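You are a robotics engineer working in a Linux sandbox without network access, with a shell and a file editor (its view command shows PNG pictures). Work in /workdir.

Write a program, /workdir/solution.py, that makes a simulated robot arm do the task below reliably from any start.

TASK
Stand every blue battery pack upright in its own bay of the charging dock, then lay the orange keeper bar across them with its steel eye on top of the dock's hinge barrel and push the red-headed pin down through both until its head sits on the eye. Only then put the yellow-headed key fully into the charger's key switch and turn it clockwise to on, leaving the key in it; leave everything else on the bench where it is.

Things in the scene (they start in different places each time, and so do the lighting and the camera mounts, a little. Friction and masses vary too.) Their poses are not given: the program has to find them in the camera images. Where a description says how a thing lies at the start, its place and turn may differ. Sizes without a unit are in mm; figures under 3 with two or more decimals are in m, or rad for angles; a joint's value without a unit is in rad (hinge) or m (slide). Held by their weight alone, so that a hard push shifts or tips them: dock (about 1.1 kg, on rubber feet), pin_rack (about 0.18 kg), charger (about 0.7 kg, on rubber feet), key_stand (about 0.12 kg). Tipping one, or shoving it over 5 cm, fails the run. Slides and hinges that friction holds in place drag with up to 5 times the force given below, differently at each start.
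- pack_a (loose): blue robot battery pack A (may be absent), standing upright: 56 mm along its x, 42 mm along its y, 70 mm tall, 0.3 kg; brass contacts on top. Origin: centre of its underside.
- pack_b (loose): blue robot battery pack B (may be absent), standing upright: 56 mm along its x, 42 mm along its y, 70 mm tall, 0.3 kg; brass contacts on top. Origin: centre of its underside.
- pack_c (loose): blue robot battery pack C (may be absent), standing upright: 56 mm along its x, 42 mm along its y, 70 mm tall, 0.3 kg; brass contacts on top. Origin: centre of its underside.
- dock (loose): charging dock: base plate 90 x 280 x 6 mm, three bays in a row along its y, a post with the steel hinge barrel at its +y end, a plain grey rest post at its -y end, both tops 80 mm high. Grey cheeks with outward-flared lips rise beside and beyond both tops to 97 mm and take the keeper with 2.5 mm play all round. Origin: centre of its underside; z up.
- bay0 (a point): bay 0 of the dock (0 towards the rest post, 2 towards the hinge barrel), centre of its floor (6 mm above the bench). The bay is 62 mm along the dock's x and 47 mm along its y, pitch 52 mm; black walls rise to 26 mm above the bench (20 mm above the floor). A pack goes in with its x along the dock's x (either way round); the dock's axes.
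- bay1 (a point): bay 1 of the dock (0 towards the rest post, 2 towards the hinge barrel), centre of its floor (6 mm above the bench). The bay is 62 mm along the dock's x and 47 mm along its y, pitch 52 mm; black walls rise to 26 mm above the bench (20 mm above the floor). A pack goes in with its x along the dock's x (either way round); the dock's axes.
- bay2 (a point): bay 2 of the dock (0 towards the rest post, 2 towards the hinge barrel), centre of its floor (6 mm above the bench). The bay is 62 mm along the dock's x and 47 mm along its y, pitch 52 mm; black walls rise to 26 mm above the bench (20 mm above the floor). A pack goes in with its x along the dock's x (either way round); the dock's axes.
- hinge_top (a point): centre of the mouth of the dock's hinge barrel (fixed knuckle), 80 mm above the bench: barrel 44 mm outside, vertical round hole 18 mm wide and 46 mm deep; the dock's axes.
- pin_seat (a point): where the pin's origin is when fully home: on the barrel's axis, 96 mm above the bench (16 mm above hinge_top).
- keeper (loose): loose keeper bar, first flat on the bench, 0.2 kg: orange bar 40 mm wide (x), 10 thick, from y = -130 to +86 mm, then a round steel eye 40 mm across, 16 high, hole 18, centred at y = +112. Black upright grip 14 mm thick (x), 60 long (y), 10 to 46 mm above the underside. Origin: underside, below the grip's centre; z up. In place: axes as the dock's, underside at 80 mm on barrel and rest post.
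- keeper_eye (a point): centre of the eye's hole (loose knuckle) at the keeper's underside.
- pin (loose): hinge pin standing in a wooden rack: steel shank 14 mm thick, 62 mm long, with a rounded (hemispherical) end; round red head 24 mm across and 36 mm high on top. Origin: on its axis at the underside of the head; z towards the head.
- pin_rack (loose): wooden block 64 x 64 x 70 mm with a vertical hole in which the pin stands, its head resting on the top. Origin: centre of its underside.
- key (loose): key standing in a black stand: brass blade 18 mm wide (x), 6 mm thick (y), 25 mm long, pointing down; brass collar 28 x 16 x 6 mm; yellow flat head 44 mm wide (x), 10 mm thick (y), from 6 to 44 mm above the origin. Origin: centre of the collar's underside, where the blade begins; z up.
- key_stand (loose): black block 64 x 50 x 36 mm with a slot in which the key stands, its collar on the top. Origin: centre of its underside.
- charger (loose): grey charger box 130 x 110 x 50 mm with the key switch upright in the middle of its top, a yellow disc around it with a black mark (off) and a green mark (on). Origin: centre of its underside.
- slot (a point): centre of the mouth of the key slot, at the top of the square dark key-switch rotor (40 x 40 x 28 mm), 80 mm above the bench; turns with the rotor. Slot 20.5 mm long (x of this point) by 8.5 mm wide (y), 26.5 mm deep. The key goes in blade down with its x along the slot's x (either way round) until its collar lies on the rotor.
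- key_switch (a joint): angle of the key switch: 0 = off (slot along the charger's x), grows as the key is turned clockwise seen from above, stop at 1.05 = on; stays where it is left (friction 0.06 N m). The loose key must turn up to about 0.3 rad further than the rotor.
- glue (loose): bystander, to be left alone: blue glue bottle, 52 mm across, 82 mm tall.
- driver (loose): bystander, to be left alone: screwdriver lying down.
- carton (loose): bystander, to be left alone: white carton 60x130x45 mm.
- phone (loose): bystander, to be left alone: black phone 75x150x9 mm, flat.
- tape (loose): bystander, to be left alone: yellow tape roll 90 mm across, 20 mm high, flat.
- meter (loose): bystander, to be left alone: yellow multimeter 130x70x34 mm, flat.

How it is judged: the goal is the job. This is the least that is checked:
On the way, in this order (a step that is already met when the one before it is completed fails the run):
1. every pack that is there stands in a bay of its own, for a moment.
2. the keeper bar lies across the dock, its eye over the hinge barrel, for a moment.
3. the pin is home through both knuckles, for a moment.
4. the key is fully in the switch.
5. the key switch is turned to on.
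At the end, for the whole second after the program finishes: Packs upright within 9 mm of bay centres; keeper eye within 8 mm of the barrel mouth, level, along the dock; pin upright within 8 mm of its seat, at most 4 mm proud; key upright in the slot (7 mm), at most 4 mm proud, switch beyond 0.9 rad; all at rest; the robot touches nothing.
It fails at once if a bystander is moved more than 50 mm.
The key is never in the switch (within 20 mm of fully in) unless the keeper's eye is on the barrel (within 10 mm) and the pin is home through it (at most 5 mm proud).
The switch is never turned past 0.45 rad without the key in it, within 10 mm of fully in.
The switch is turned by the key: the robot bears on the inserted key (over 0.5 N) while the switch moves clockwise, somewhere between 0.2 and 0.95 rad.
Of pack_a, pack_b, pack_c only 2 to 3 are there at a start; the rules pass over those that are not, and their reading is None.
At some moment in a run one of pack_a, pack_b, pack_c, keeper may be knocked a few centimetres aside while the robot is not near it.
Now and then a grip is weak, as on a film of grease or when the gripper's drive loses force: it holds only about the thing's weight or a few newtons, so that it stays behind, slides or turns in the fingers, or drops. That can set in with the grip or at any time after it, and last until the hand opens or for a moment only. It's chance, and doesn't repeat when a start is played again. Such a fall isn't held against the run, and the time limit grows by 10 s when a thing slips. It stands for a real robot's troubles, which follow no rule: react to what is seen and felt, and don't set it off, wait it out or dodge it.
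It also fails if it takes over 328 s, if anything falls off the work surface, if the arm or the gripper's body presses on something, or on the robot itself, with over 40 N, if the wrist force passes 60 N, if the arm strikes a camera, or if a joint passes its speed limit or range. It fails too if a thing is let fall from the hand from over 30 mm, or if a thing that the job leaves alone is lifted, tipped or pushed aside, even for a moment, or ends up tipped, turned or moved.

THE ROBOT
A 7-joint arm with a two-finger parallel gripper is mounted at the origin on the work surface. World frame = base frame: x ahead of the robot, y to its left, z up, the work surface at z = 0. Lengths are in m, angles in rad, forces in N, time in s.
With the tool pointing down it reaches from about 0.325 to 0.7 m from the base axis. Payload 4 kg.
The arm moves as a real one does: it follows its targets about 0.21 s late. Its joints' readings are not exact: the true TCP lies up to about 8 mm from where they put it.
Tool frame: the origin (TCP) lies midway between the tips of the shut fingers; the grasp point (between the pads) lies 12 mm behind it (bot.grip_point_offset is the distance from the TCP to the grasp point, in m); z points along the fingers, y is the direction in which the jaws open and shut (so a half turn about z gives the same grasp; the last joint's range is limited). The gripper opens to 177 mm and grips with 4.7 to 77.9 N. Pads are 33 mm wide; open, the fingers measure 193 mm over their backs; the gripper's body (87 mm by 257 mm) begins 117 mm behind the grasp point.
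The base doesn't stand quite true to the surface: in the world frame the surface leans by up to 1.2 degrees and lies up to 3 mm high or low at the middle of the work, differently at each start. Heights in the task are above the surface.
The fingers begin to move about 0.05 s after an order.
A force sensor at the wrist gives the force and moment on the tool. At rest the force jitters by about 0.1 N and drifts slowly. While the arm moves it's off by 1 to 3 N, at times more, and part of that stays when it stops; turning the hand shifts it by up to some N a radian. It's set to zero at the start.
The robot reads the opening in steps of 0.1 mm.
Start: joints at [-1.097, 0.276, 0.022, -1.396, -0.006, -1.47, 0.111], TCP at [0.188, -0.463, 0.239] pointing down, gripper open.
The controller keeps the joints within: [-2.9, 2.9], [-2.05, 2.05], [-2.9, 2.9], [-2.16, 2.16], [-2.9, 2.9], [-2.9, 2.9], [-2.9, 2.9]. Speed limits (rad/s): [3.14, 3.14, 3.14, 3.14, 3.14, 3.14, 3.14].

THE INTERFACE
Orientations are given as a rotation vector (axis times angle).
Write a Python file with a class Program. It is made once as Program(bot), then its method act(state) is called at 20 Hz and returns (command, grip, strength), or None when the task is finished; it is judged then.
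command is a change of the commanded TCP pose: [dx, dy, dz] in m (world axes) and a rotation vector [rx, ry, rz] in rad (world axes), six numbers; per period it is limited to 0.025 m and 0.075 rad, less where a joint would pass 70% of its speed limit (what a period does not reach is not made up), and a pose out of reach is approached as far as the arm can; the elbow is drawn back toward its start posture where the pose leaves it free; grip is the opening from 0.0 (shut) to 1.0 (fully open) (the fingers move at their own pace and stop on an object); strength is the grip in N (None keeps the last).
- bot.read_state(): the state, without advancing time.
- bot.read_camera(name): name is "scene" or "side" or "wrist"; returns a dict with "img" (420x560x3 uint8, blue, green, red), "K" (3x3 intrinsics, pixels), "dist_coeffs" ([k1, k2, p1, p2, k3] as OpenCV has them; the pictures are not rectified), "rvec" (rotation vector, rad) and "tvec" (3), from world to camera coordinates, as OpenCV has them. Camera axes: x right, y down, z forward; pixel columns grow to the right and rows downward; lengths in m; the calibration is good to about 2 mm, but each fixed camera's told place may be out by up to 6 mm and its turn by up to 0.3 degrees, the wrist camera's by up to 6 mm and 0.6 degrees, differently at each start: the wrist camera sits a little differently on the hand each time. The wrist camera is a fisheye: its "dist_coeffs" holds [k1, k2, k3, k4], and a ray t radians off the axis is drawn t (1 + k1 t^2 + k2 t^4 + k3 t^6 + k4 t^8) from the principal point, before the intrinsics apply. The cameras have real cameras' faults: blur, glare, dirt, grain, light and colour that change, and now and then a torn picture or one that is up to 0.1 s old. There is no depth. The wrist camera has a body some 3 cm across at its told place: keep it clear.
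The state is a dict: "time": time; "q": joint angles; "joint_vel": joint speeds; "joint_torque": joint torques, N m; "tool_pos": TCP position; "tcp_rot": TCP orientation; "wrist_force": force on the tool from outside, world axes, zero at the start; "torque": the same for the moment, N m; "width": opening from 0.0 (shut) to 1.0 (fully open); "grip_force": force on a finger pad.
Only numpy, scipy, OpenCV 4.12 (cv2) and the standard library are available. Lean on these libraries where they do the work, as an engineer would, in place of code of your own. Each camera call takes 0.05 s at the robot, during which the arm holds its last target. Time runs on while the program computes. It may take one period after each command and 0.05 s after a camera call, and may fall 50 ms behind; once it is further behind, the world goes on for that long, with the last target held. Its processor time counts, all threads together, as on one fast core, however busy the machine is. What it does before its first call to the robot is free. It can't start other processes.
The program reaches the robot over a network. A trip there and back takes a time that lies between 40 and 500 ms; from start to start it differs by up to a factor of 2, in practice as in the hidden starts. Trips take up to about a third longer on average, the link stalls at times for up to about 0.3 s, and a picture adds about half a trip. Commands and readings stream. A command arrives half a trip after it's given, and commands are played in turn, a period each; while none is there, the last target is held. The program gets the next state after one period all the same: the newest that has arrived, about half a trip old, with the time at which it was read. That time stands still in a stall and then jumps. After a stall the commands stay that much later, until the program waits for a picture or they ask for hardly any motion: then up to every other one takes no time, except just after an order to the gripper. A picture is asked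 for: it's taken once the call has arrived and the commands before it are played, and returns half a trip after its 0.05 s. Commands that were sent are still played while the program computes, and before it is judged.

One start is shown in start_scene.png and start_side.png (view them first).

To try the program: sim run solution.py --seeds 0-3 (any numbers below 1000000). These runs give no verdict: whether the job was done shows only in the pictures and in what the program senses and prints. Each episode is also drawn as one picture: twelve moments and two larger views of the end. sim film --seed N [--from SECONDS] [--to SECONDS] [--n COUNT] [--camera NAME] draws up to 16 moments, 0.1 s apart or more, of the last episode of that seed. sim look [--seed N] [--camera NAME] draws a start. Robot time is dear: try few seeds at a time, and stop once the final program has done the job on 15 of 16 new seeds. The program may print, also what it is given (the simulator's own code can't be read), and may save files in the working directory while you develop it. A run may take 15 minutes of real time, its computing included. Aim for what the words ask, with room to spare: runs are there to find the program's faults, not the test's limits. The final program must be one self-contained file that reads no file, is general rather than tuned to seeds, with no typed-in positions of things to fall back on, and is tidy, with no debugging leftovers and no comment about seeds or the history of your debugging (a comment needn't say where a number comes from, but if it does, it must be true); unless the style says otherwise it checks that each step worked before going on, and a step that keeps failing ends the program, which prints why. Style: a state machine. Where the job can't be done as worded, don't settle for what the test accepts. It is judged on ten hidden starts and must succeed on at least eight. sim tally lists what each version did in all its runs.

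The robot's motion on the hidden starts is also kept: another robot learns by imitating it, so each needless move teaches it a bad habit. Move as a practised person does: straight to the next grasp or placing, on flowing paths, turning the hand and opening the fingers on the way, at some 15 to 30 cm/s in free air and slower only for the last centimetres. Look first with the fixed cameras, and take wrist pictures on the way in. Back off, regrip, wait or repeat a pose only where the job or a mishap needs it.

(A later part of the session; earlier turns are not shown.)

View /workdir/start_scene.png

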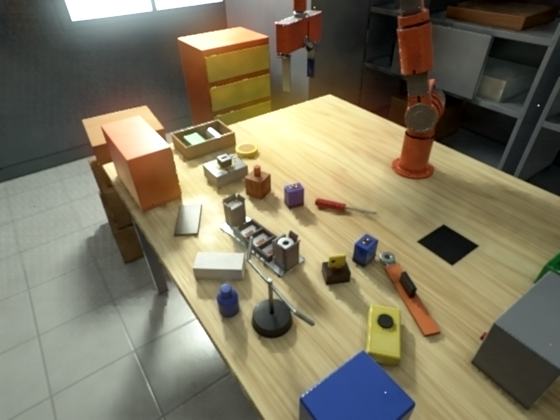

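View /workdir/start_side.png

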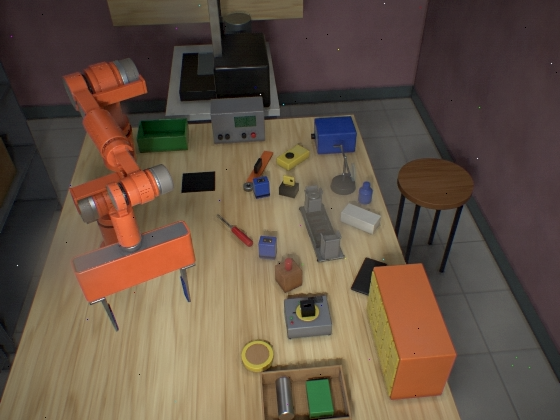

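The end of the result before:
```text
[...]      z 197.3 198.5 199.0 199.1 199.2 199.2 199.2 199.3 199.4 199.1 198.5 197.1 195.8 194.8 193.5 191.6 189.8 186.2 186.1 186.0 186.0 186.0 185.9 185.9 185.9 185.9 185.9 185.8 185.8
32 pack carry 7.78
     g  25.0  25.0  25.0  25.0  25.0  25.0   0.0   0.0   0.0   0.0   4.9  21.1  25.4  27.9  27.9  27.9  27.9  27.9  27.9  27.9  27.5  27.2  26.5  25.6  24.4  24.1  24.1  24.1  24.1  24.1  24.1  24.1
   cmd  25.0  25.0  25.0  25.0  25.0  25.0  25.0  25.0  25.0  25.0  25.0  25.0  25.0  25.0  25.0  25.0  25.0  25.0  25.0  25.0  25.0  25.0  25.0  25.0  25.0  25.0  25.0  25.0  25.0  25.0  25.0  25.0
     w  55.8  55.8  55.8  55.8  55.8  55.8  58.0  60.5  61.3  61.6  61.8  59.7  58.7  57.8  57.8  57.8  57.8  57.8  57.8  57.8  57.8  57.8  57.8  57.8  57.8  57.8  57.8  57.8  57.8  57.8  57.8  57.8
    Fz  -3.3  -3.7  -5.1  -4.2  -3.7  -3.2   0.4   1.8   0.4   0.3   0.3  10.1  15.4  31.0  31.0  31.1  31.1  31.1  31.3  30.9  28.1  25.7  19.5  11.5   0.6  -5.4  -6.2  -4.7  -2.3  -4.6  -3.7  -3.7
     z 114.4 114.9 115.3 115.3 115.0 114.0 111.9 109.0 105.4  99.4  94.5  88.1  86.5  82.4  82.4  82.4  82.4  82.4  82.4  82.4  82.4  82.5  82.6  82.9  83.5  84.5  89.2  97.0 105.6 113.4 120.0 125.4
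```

```bash
cd /workdir/dev; export OPENBLAS_NUM_THREADS=1; FULL=1 python3 rep.py 30 23 24 25 18 19 22; cp v.png v1.png;  python3 rep.py 31 | cut -c1-150 | grep -v polish | sed -n '/INJECT keeper/,$p'; python3 rep.py 31 | grep polish | tail -12
```

View /workdir/dev/v1.png

```text
  32.9 INJECT keeper [608.7   40.95 141.36]
  33.3 >> align keeper w=19.6
  33.8 look#17 hand:0.98 dock:0.97 rack:0.88 pin:1.00 pack:1.00 glue:0.89 pack:0.88
  33.8 NOTE the keeper slipped out of the fingers
  33.8 >> search keeper w=0.5
  34.6 look#18 hand:0.98 dock:0.92 rack:0.95 pin:0.91 pack:0.96 glue:0.91 pack:0.98
  38.7 look#21 hand:0.95 dock:0.81 rack:0.98 pin:0.88 pack:0.96 glue:0.88 pack:0.92
  42.0 look#24 hand:1.00 dock:0.73 rack:0.96 pack:0.94 glue:0.93 pack:0.90
  42.4 NOTE the keeper is found again
  42.4 >> approach keeper w=120.0
  45.1 look#27 hand:1.00 dock:0.84 keeper:1.00 pack:0.97 glue:0.80 pack:0.89
  45.1 >> grasp keeper w=38.0
  47.1 >> carry keeper w=13.9
  48.6 >> align keeper w=13.9
  49.0 look#28 hand:1.00 dock:0.80 pack:1.00 pack:1.00
  49.0 hold False 0.9803479465623058 [ 0.53 -0.02 -0.2 ] [-0.4   0.39  0.03] shift [-0.03  0.44 -0.78]
  49.0 >> insert keeper w=13.9
  50.8 reached 0.1
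  50.8 >> release keeper w=13.9
  51.3 look#29 hand:0.88 dock:0.92 pack:0.84
  51.3 NOTE the keeper is in place
  51.3 >> approach pin w=29.9
  54.1 look#30 hand:0.97 dock:0.93 rack:1.00 pin:0.91 pack:0.97 glue:0.74 pack:0.98
  54.1 >> grasp pin w=48.0
  55.3 >> carry pin w=23.4
  56.9 INJECT pin [619.71 133.08 201.51]
  57.4 >> align pin w=22.6
  57.8 look#31 hand:0.97 dock:0.84 keeper:0.91 pack:0.62 glue:0.89 pack:0.64
  57.8 NOTE the pin slipped out of the fingers
  57.8 >> search pin w=0.5
  58.7 look#32 hand:0.99 dock:0.82 keeper:0.94 pack:0.64 glue:0.95 pack:0.68
  59.2 NOTE the pin is found again
  59.2 >>  pin w=48.0
  42.4    polish 0.45 [607.68  30.02  11.27] lean 29
  42.4    polish 0.45 [604.34   0.92  12.37] lean 11
  59.2    polish 0.07 [624.17 131.63  95.61] lean 5
  59.2    polish 0.02 [537.86 307.73  74.93] lean 10
  59.2    polish 0.43 [721.41  84.56  -7.51] lean 18
  59.2    polish 0.35 [719.88  83.34   9.08] lean 20
  59.2    polish 0.19 [742.16  79.11  -3.44] lean 62
  59.2    polish 0.34 [714.73  94.83  -2.41] lean 52
  59.2    polish 0.44 [717.18  88.85  11.91] lean 49
  59.2    polish 0.12 [734.07 103.6   10.66] lean 37
  59.2    polish 0.48 [747.38  83.64   7.89] lean 65
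  59.2    polish 0.25 [761.22  83.75  -4.39] lean 51
```

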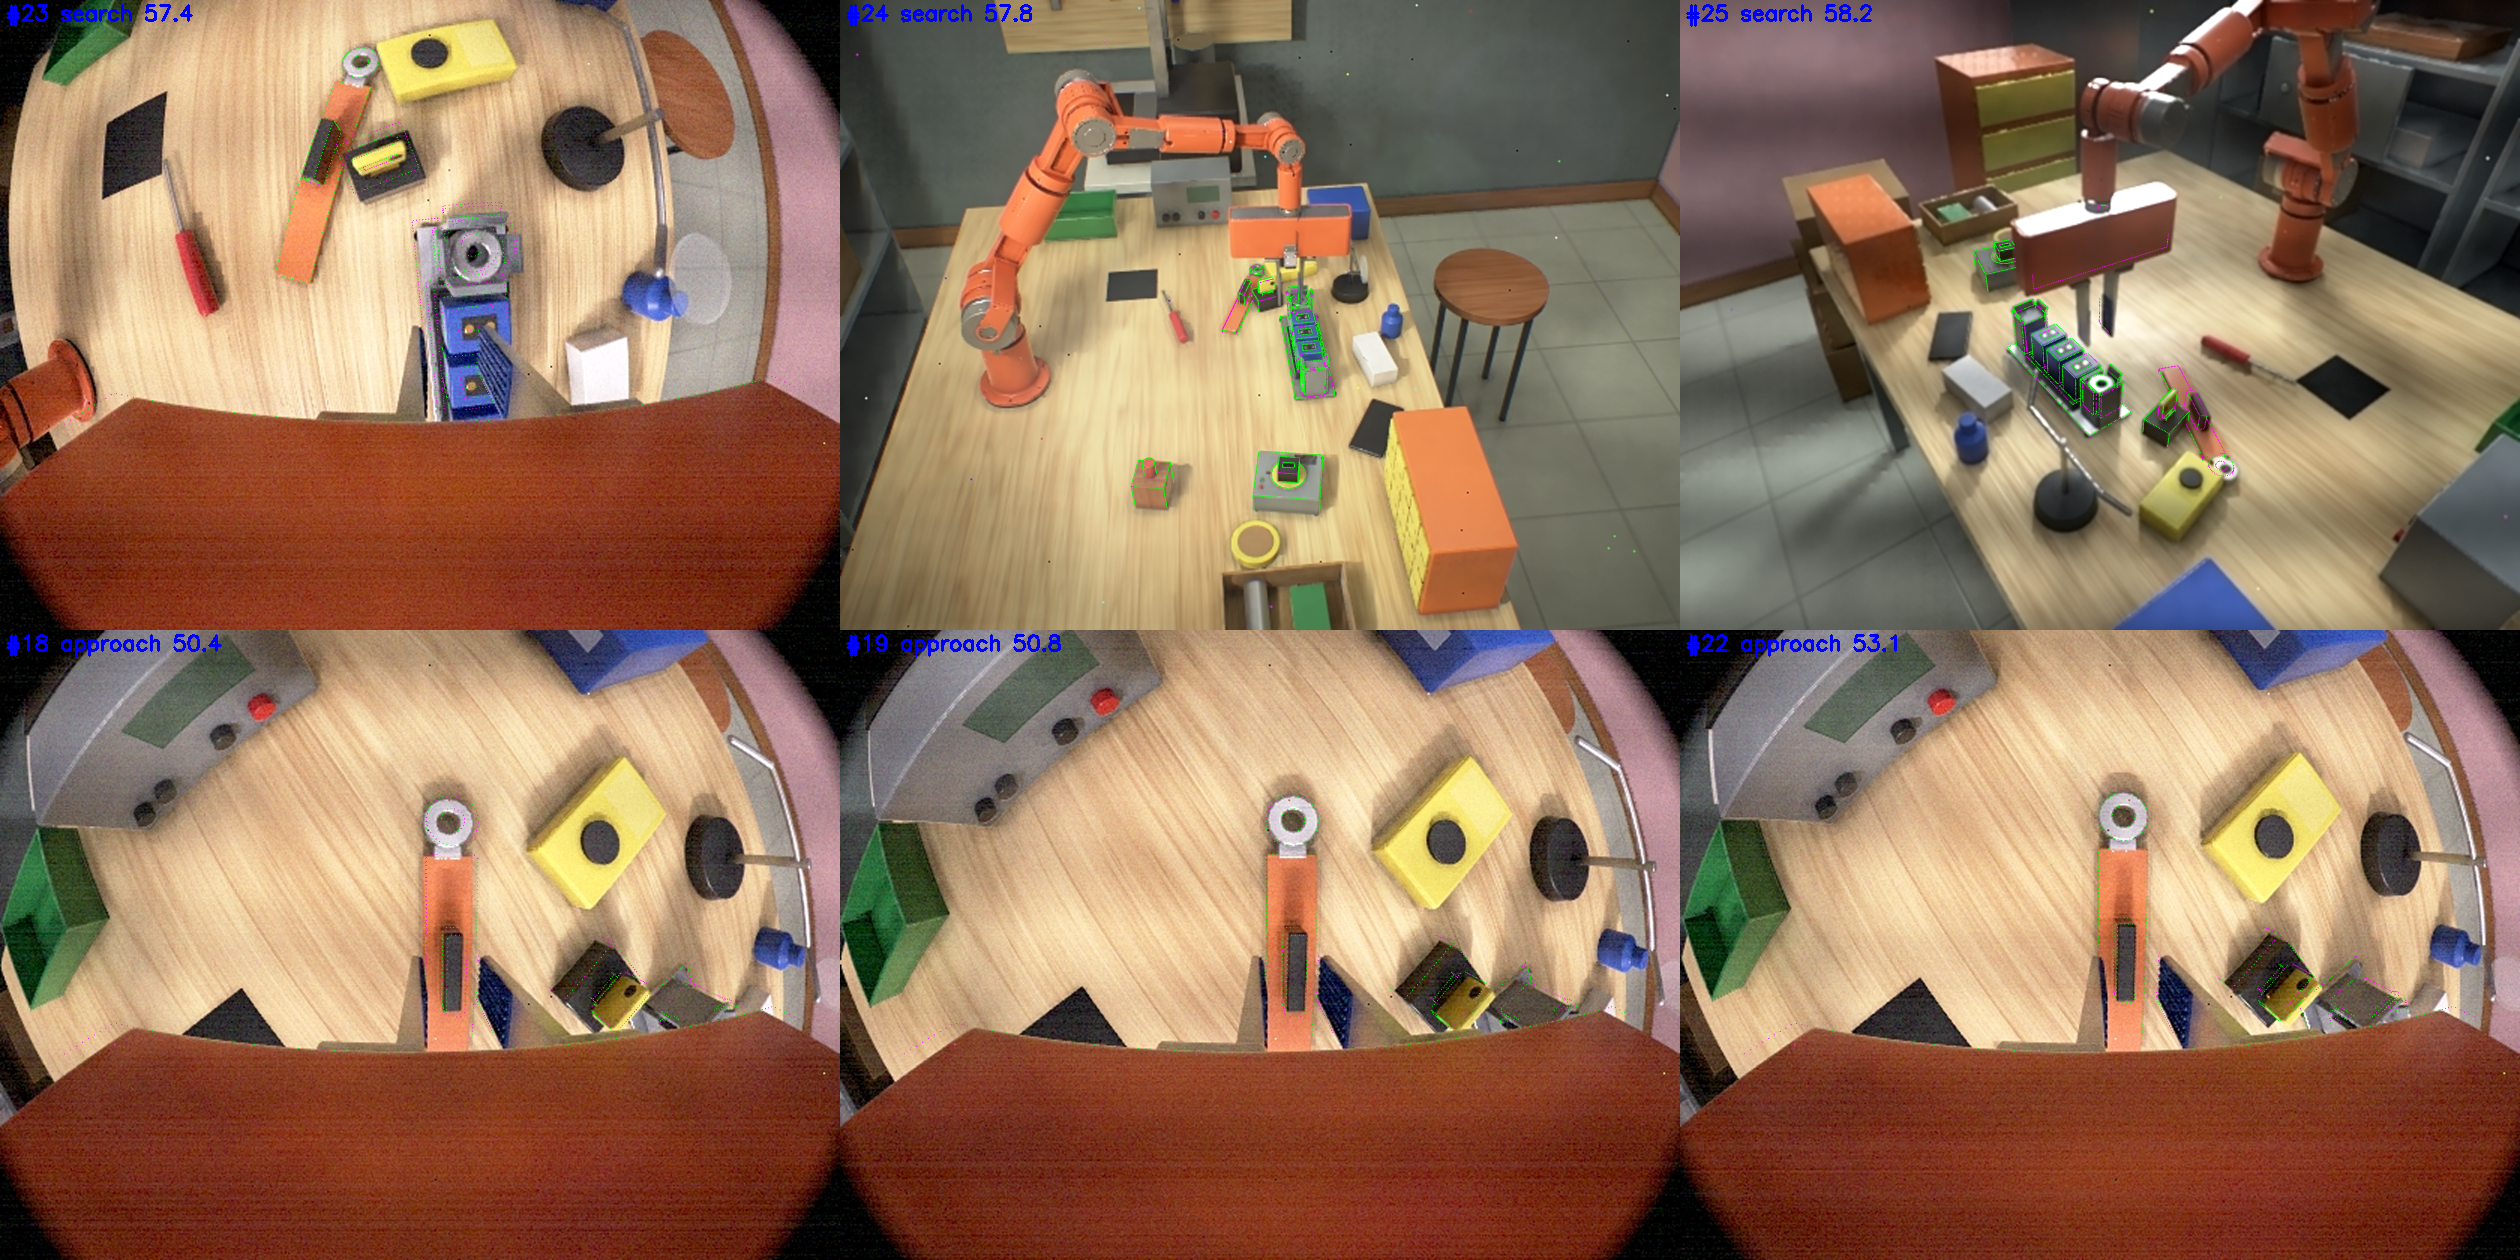

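```bash
cd /workdir/dev; export OPENBLAS_NUM_THREADS=1; FULL=1 python3 rep.py 31 18 19 20 32 33 34; cp v.png v1.png; python3 rep.py 32 | cut -c1-150 | grep -v polish; FULL=1 python3 rep.py 32 4 7 10 13 16 19
```

View /workdir/dev/v1.png

View /workdir/dev/v.png

View /workdir/pics/film_43_33.png

```text
   1.0 >> survey  w=177.0
   1.8 >> approach pack w=177.0
   4.7 look#3 hand:0.98 charger:1.00 rotor:0.93 dock:0.94 pack:0.71 pack:0.91 pack:1.00
   4.7 >> grasp pack w=80.0
   6.2 >> carry pack w=55.8
   7.5 INJECT pack [606.24 107.96  97.67]
   7.9 >> align pack w=61.3
   8.4 look#4 hand:0.98 dock:0.89 pack:0.97 glue:0.85 pack:0.98
   9.2 hold True 0.7163388548235158 [ -1.89 -18.37 -26.42] [-25.38   1.36   0.32] shift [-3.53 -8.53 19.6 ]
   9.2 NOTE the pack has shifted in the fingers
   9.2 >> carry pack w=57.8
  10.4 >> align pack w=57.8
  11.0 look#7 hand:0.98 dock:0.89 pack:0.81 glue:0.71 pack:1.00
  11.7 hold False 0.48736639628413964 [ 0.  0. -0.] [0. 0. 0.] shift [-79.33 -19.19 -52.35]
  11.7 >> carry pack w=57.8
  13.3 >> align pack w=56.0
  13.9 look#10 hand:0.98 dock:0.93 keeper:0.31 pack:0.94 glue:0.93 pack:0.95
  14.6 hold True 0.6131899270319708 [-1.24 31.24 24.89] [43.54  0.74  0.12] shift [-3.65  9.39 -9.89]
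  14.6 NOTE the pack has shifted in the fingers
  14.6 >> carry pack w=56.1
  15.8 >> align pack w=56.0
  16.4 look#13 hand:0.98 dock:0.92 keeper:0.09 pack:0.86 glue:0.72 pack:0.98
  17.1 hold True 0.5794498368969183 [1.14 7.08 8.47] [ 5.27 -0.96  0.25] shift [108.98  25.7  -51.15]
  17.1 NOTE the pack has shifted in the fingers
  17.1 >> carry pack w=56.0
  18.9 >> align pack w=55.7
  19.5 look#16 hand:0.98 charger:1.00 rotor:1.00 dock:0.93 glue:0.88 pack:1.00
  20.2 hold True 0.647738168344919 [ 1.05 39.73  2.32] [45.36  0.2   0.49] shift [-0.96 -2.16 22.05]
  20.2 NOTE the pack has shifted in the fingers
  20.2 >> carry pack w=55.7
  21.3 >> align pack w=55.7
  21.9 look#19 hand:0.98 charger:0.99 rotor:1.00 dock:0.87 rack:0.98 pin:0.88 pack:0.98
  22.6 hold True 0.564390003029389 [ -1.15 -41.95  20.02] [-33.3   -0.24   0.08] shift [  0.78  10.58 -34.99]
  22.6 NOTE the pack has shifted in the fingers
  22.6 >> carry pack w=55.7
  24.2 >> align pack w=55.7
  24.8 look#22 hand:0.98 charger:0.99 rotor:1.00 dock:0.89 glue:0.78 pack:0.92
  25.5 hold False 0.44869957777973885 [-0. -0.  0.] [0. 0. 0.] shift [6.56 1.8  9.65]
  25.5 >> insert pack w=55.7
  26.5 reached 21.7
  26.5 >> release pack w=55.8
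  27.1 RELOC pack 0.40 0.39623384987992977 [0. 0.]
  27.1 look#25 hand:0.79 charger:0.99 rotor:1.00 dock:0.87 pack:0.40 glue:0.85 pack:0.97
  27.5 look#26 hand:1.00 charger:0.99 rotor:1.00 dock:0.92 pack:0.78 glue:0.77 pack:0.95
  28.4 >> search pack w=72.0
  32.8 RELOC keeper 0.38 0.9206778080852805 [-41.21  14.61]
  32.8 look#29 hand:0.99 dock:0.92 keeper:0.92 stand:0.65 key:0.78 pack:1.00 pack:0.98
  33.6 NOTE the pack is found again
  33.6 >> approach pack w=120.0
  37.9 look#32 hand:0.99 dock:0.90 keeper:0.97 stand:0.90 key:0.76 pack:1.00 glue:0.73 pack:0.92
  37.9 >> grasp pack w=80.0
  39.4 >> carry pack w=55.7
  40.9 >> align pack w=55.7
  41.5 look#33 hand:0.99 dock:0.95 keeper:0.94 stand:1.00 key:0.88 glue:0.81 pack:1.00
  41.5 hold False 0.9362121927885986 [0.03 0.57 0.05] [ 0.71  0.02 -0.  ] shift [ 0.44  0.63 -0.65]
  41.5 >> insert pack w=55.7
  43.2 reached 1.6
  43.2 >> release pack w=55.8
  43.8 look#34 hand:0.99 dock:0.90 stand:0.86 key:0.84 glue:0.80 pack:1.00
  43.8 NOTE the pack is in place
  43.8 >> approach pack w=72.0
  47.1 look#35 hand:0.98 dock:0.86 keeper:1.00 stand:1.00 key:0.91 pack:0.86 glue:0.90 pack:0.61
  47.1 >> grasp pack w=80.0
  49.6 >> carry pack w=56.4
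  51.6 >> align pack w=56.3
  52.2 look#36 hand:0.98 dock:0.90 keeper:0.77 stand:1.00 key:0.87 pack:0.87
  52.2 hold False 0.8290609598248552 [ 0.09  1.45 -2.68] [ 0.13 -0.36 -0.21] shift [0.41 1.15 4.2 ]
  52.2 >> insert pack w=56.3
  53.4 reached 5.0
  53.4 >> release pack w=56.4
  54.0 look#37 hand:0.99 dock:0.88 keeper:0.73 stand:1.00 key:0.91 pack:0.85
  54.4 look#38 hand:0.99 dock:0.86 keeper:1.00 stand:1.00 key:0.73 pack:0.82
  55.1 NOTE the pack is found again
  55.1 >> approach pack w=72.5
  60.7 look#41 hand:0.98 dock:0.93 keeper:0.90 stand:0.97 key:0.81 pack:0.97 glue:0.95 pack:0.58 pack:1.00
  60.7 >> grasp pack w=66.0
  63.3 >>  pack w=43.1
```

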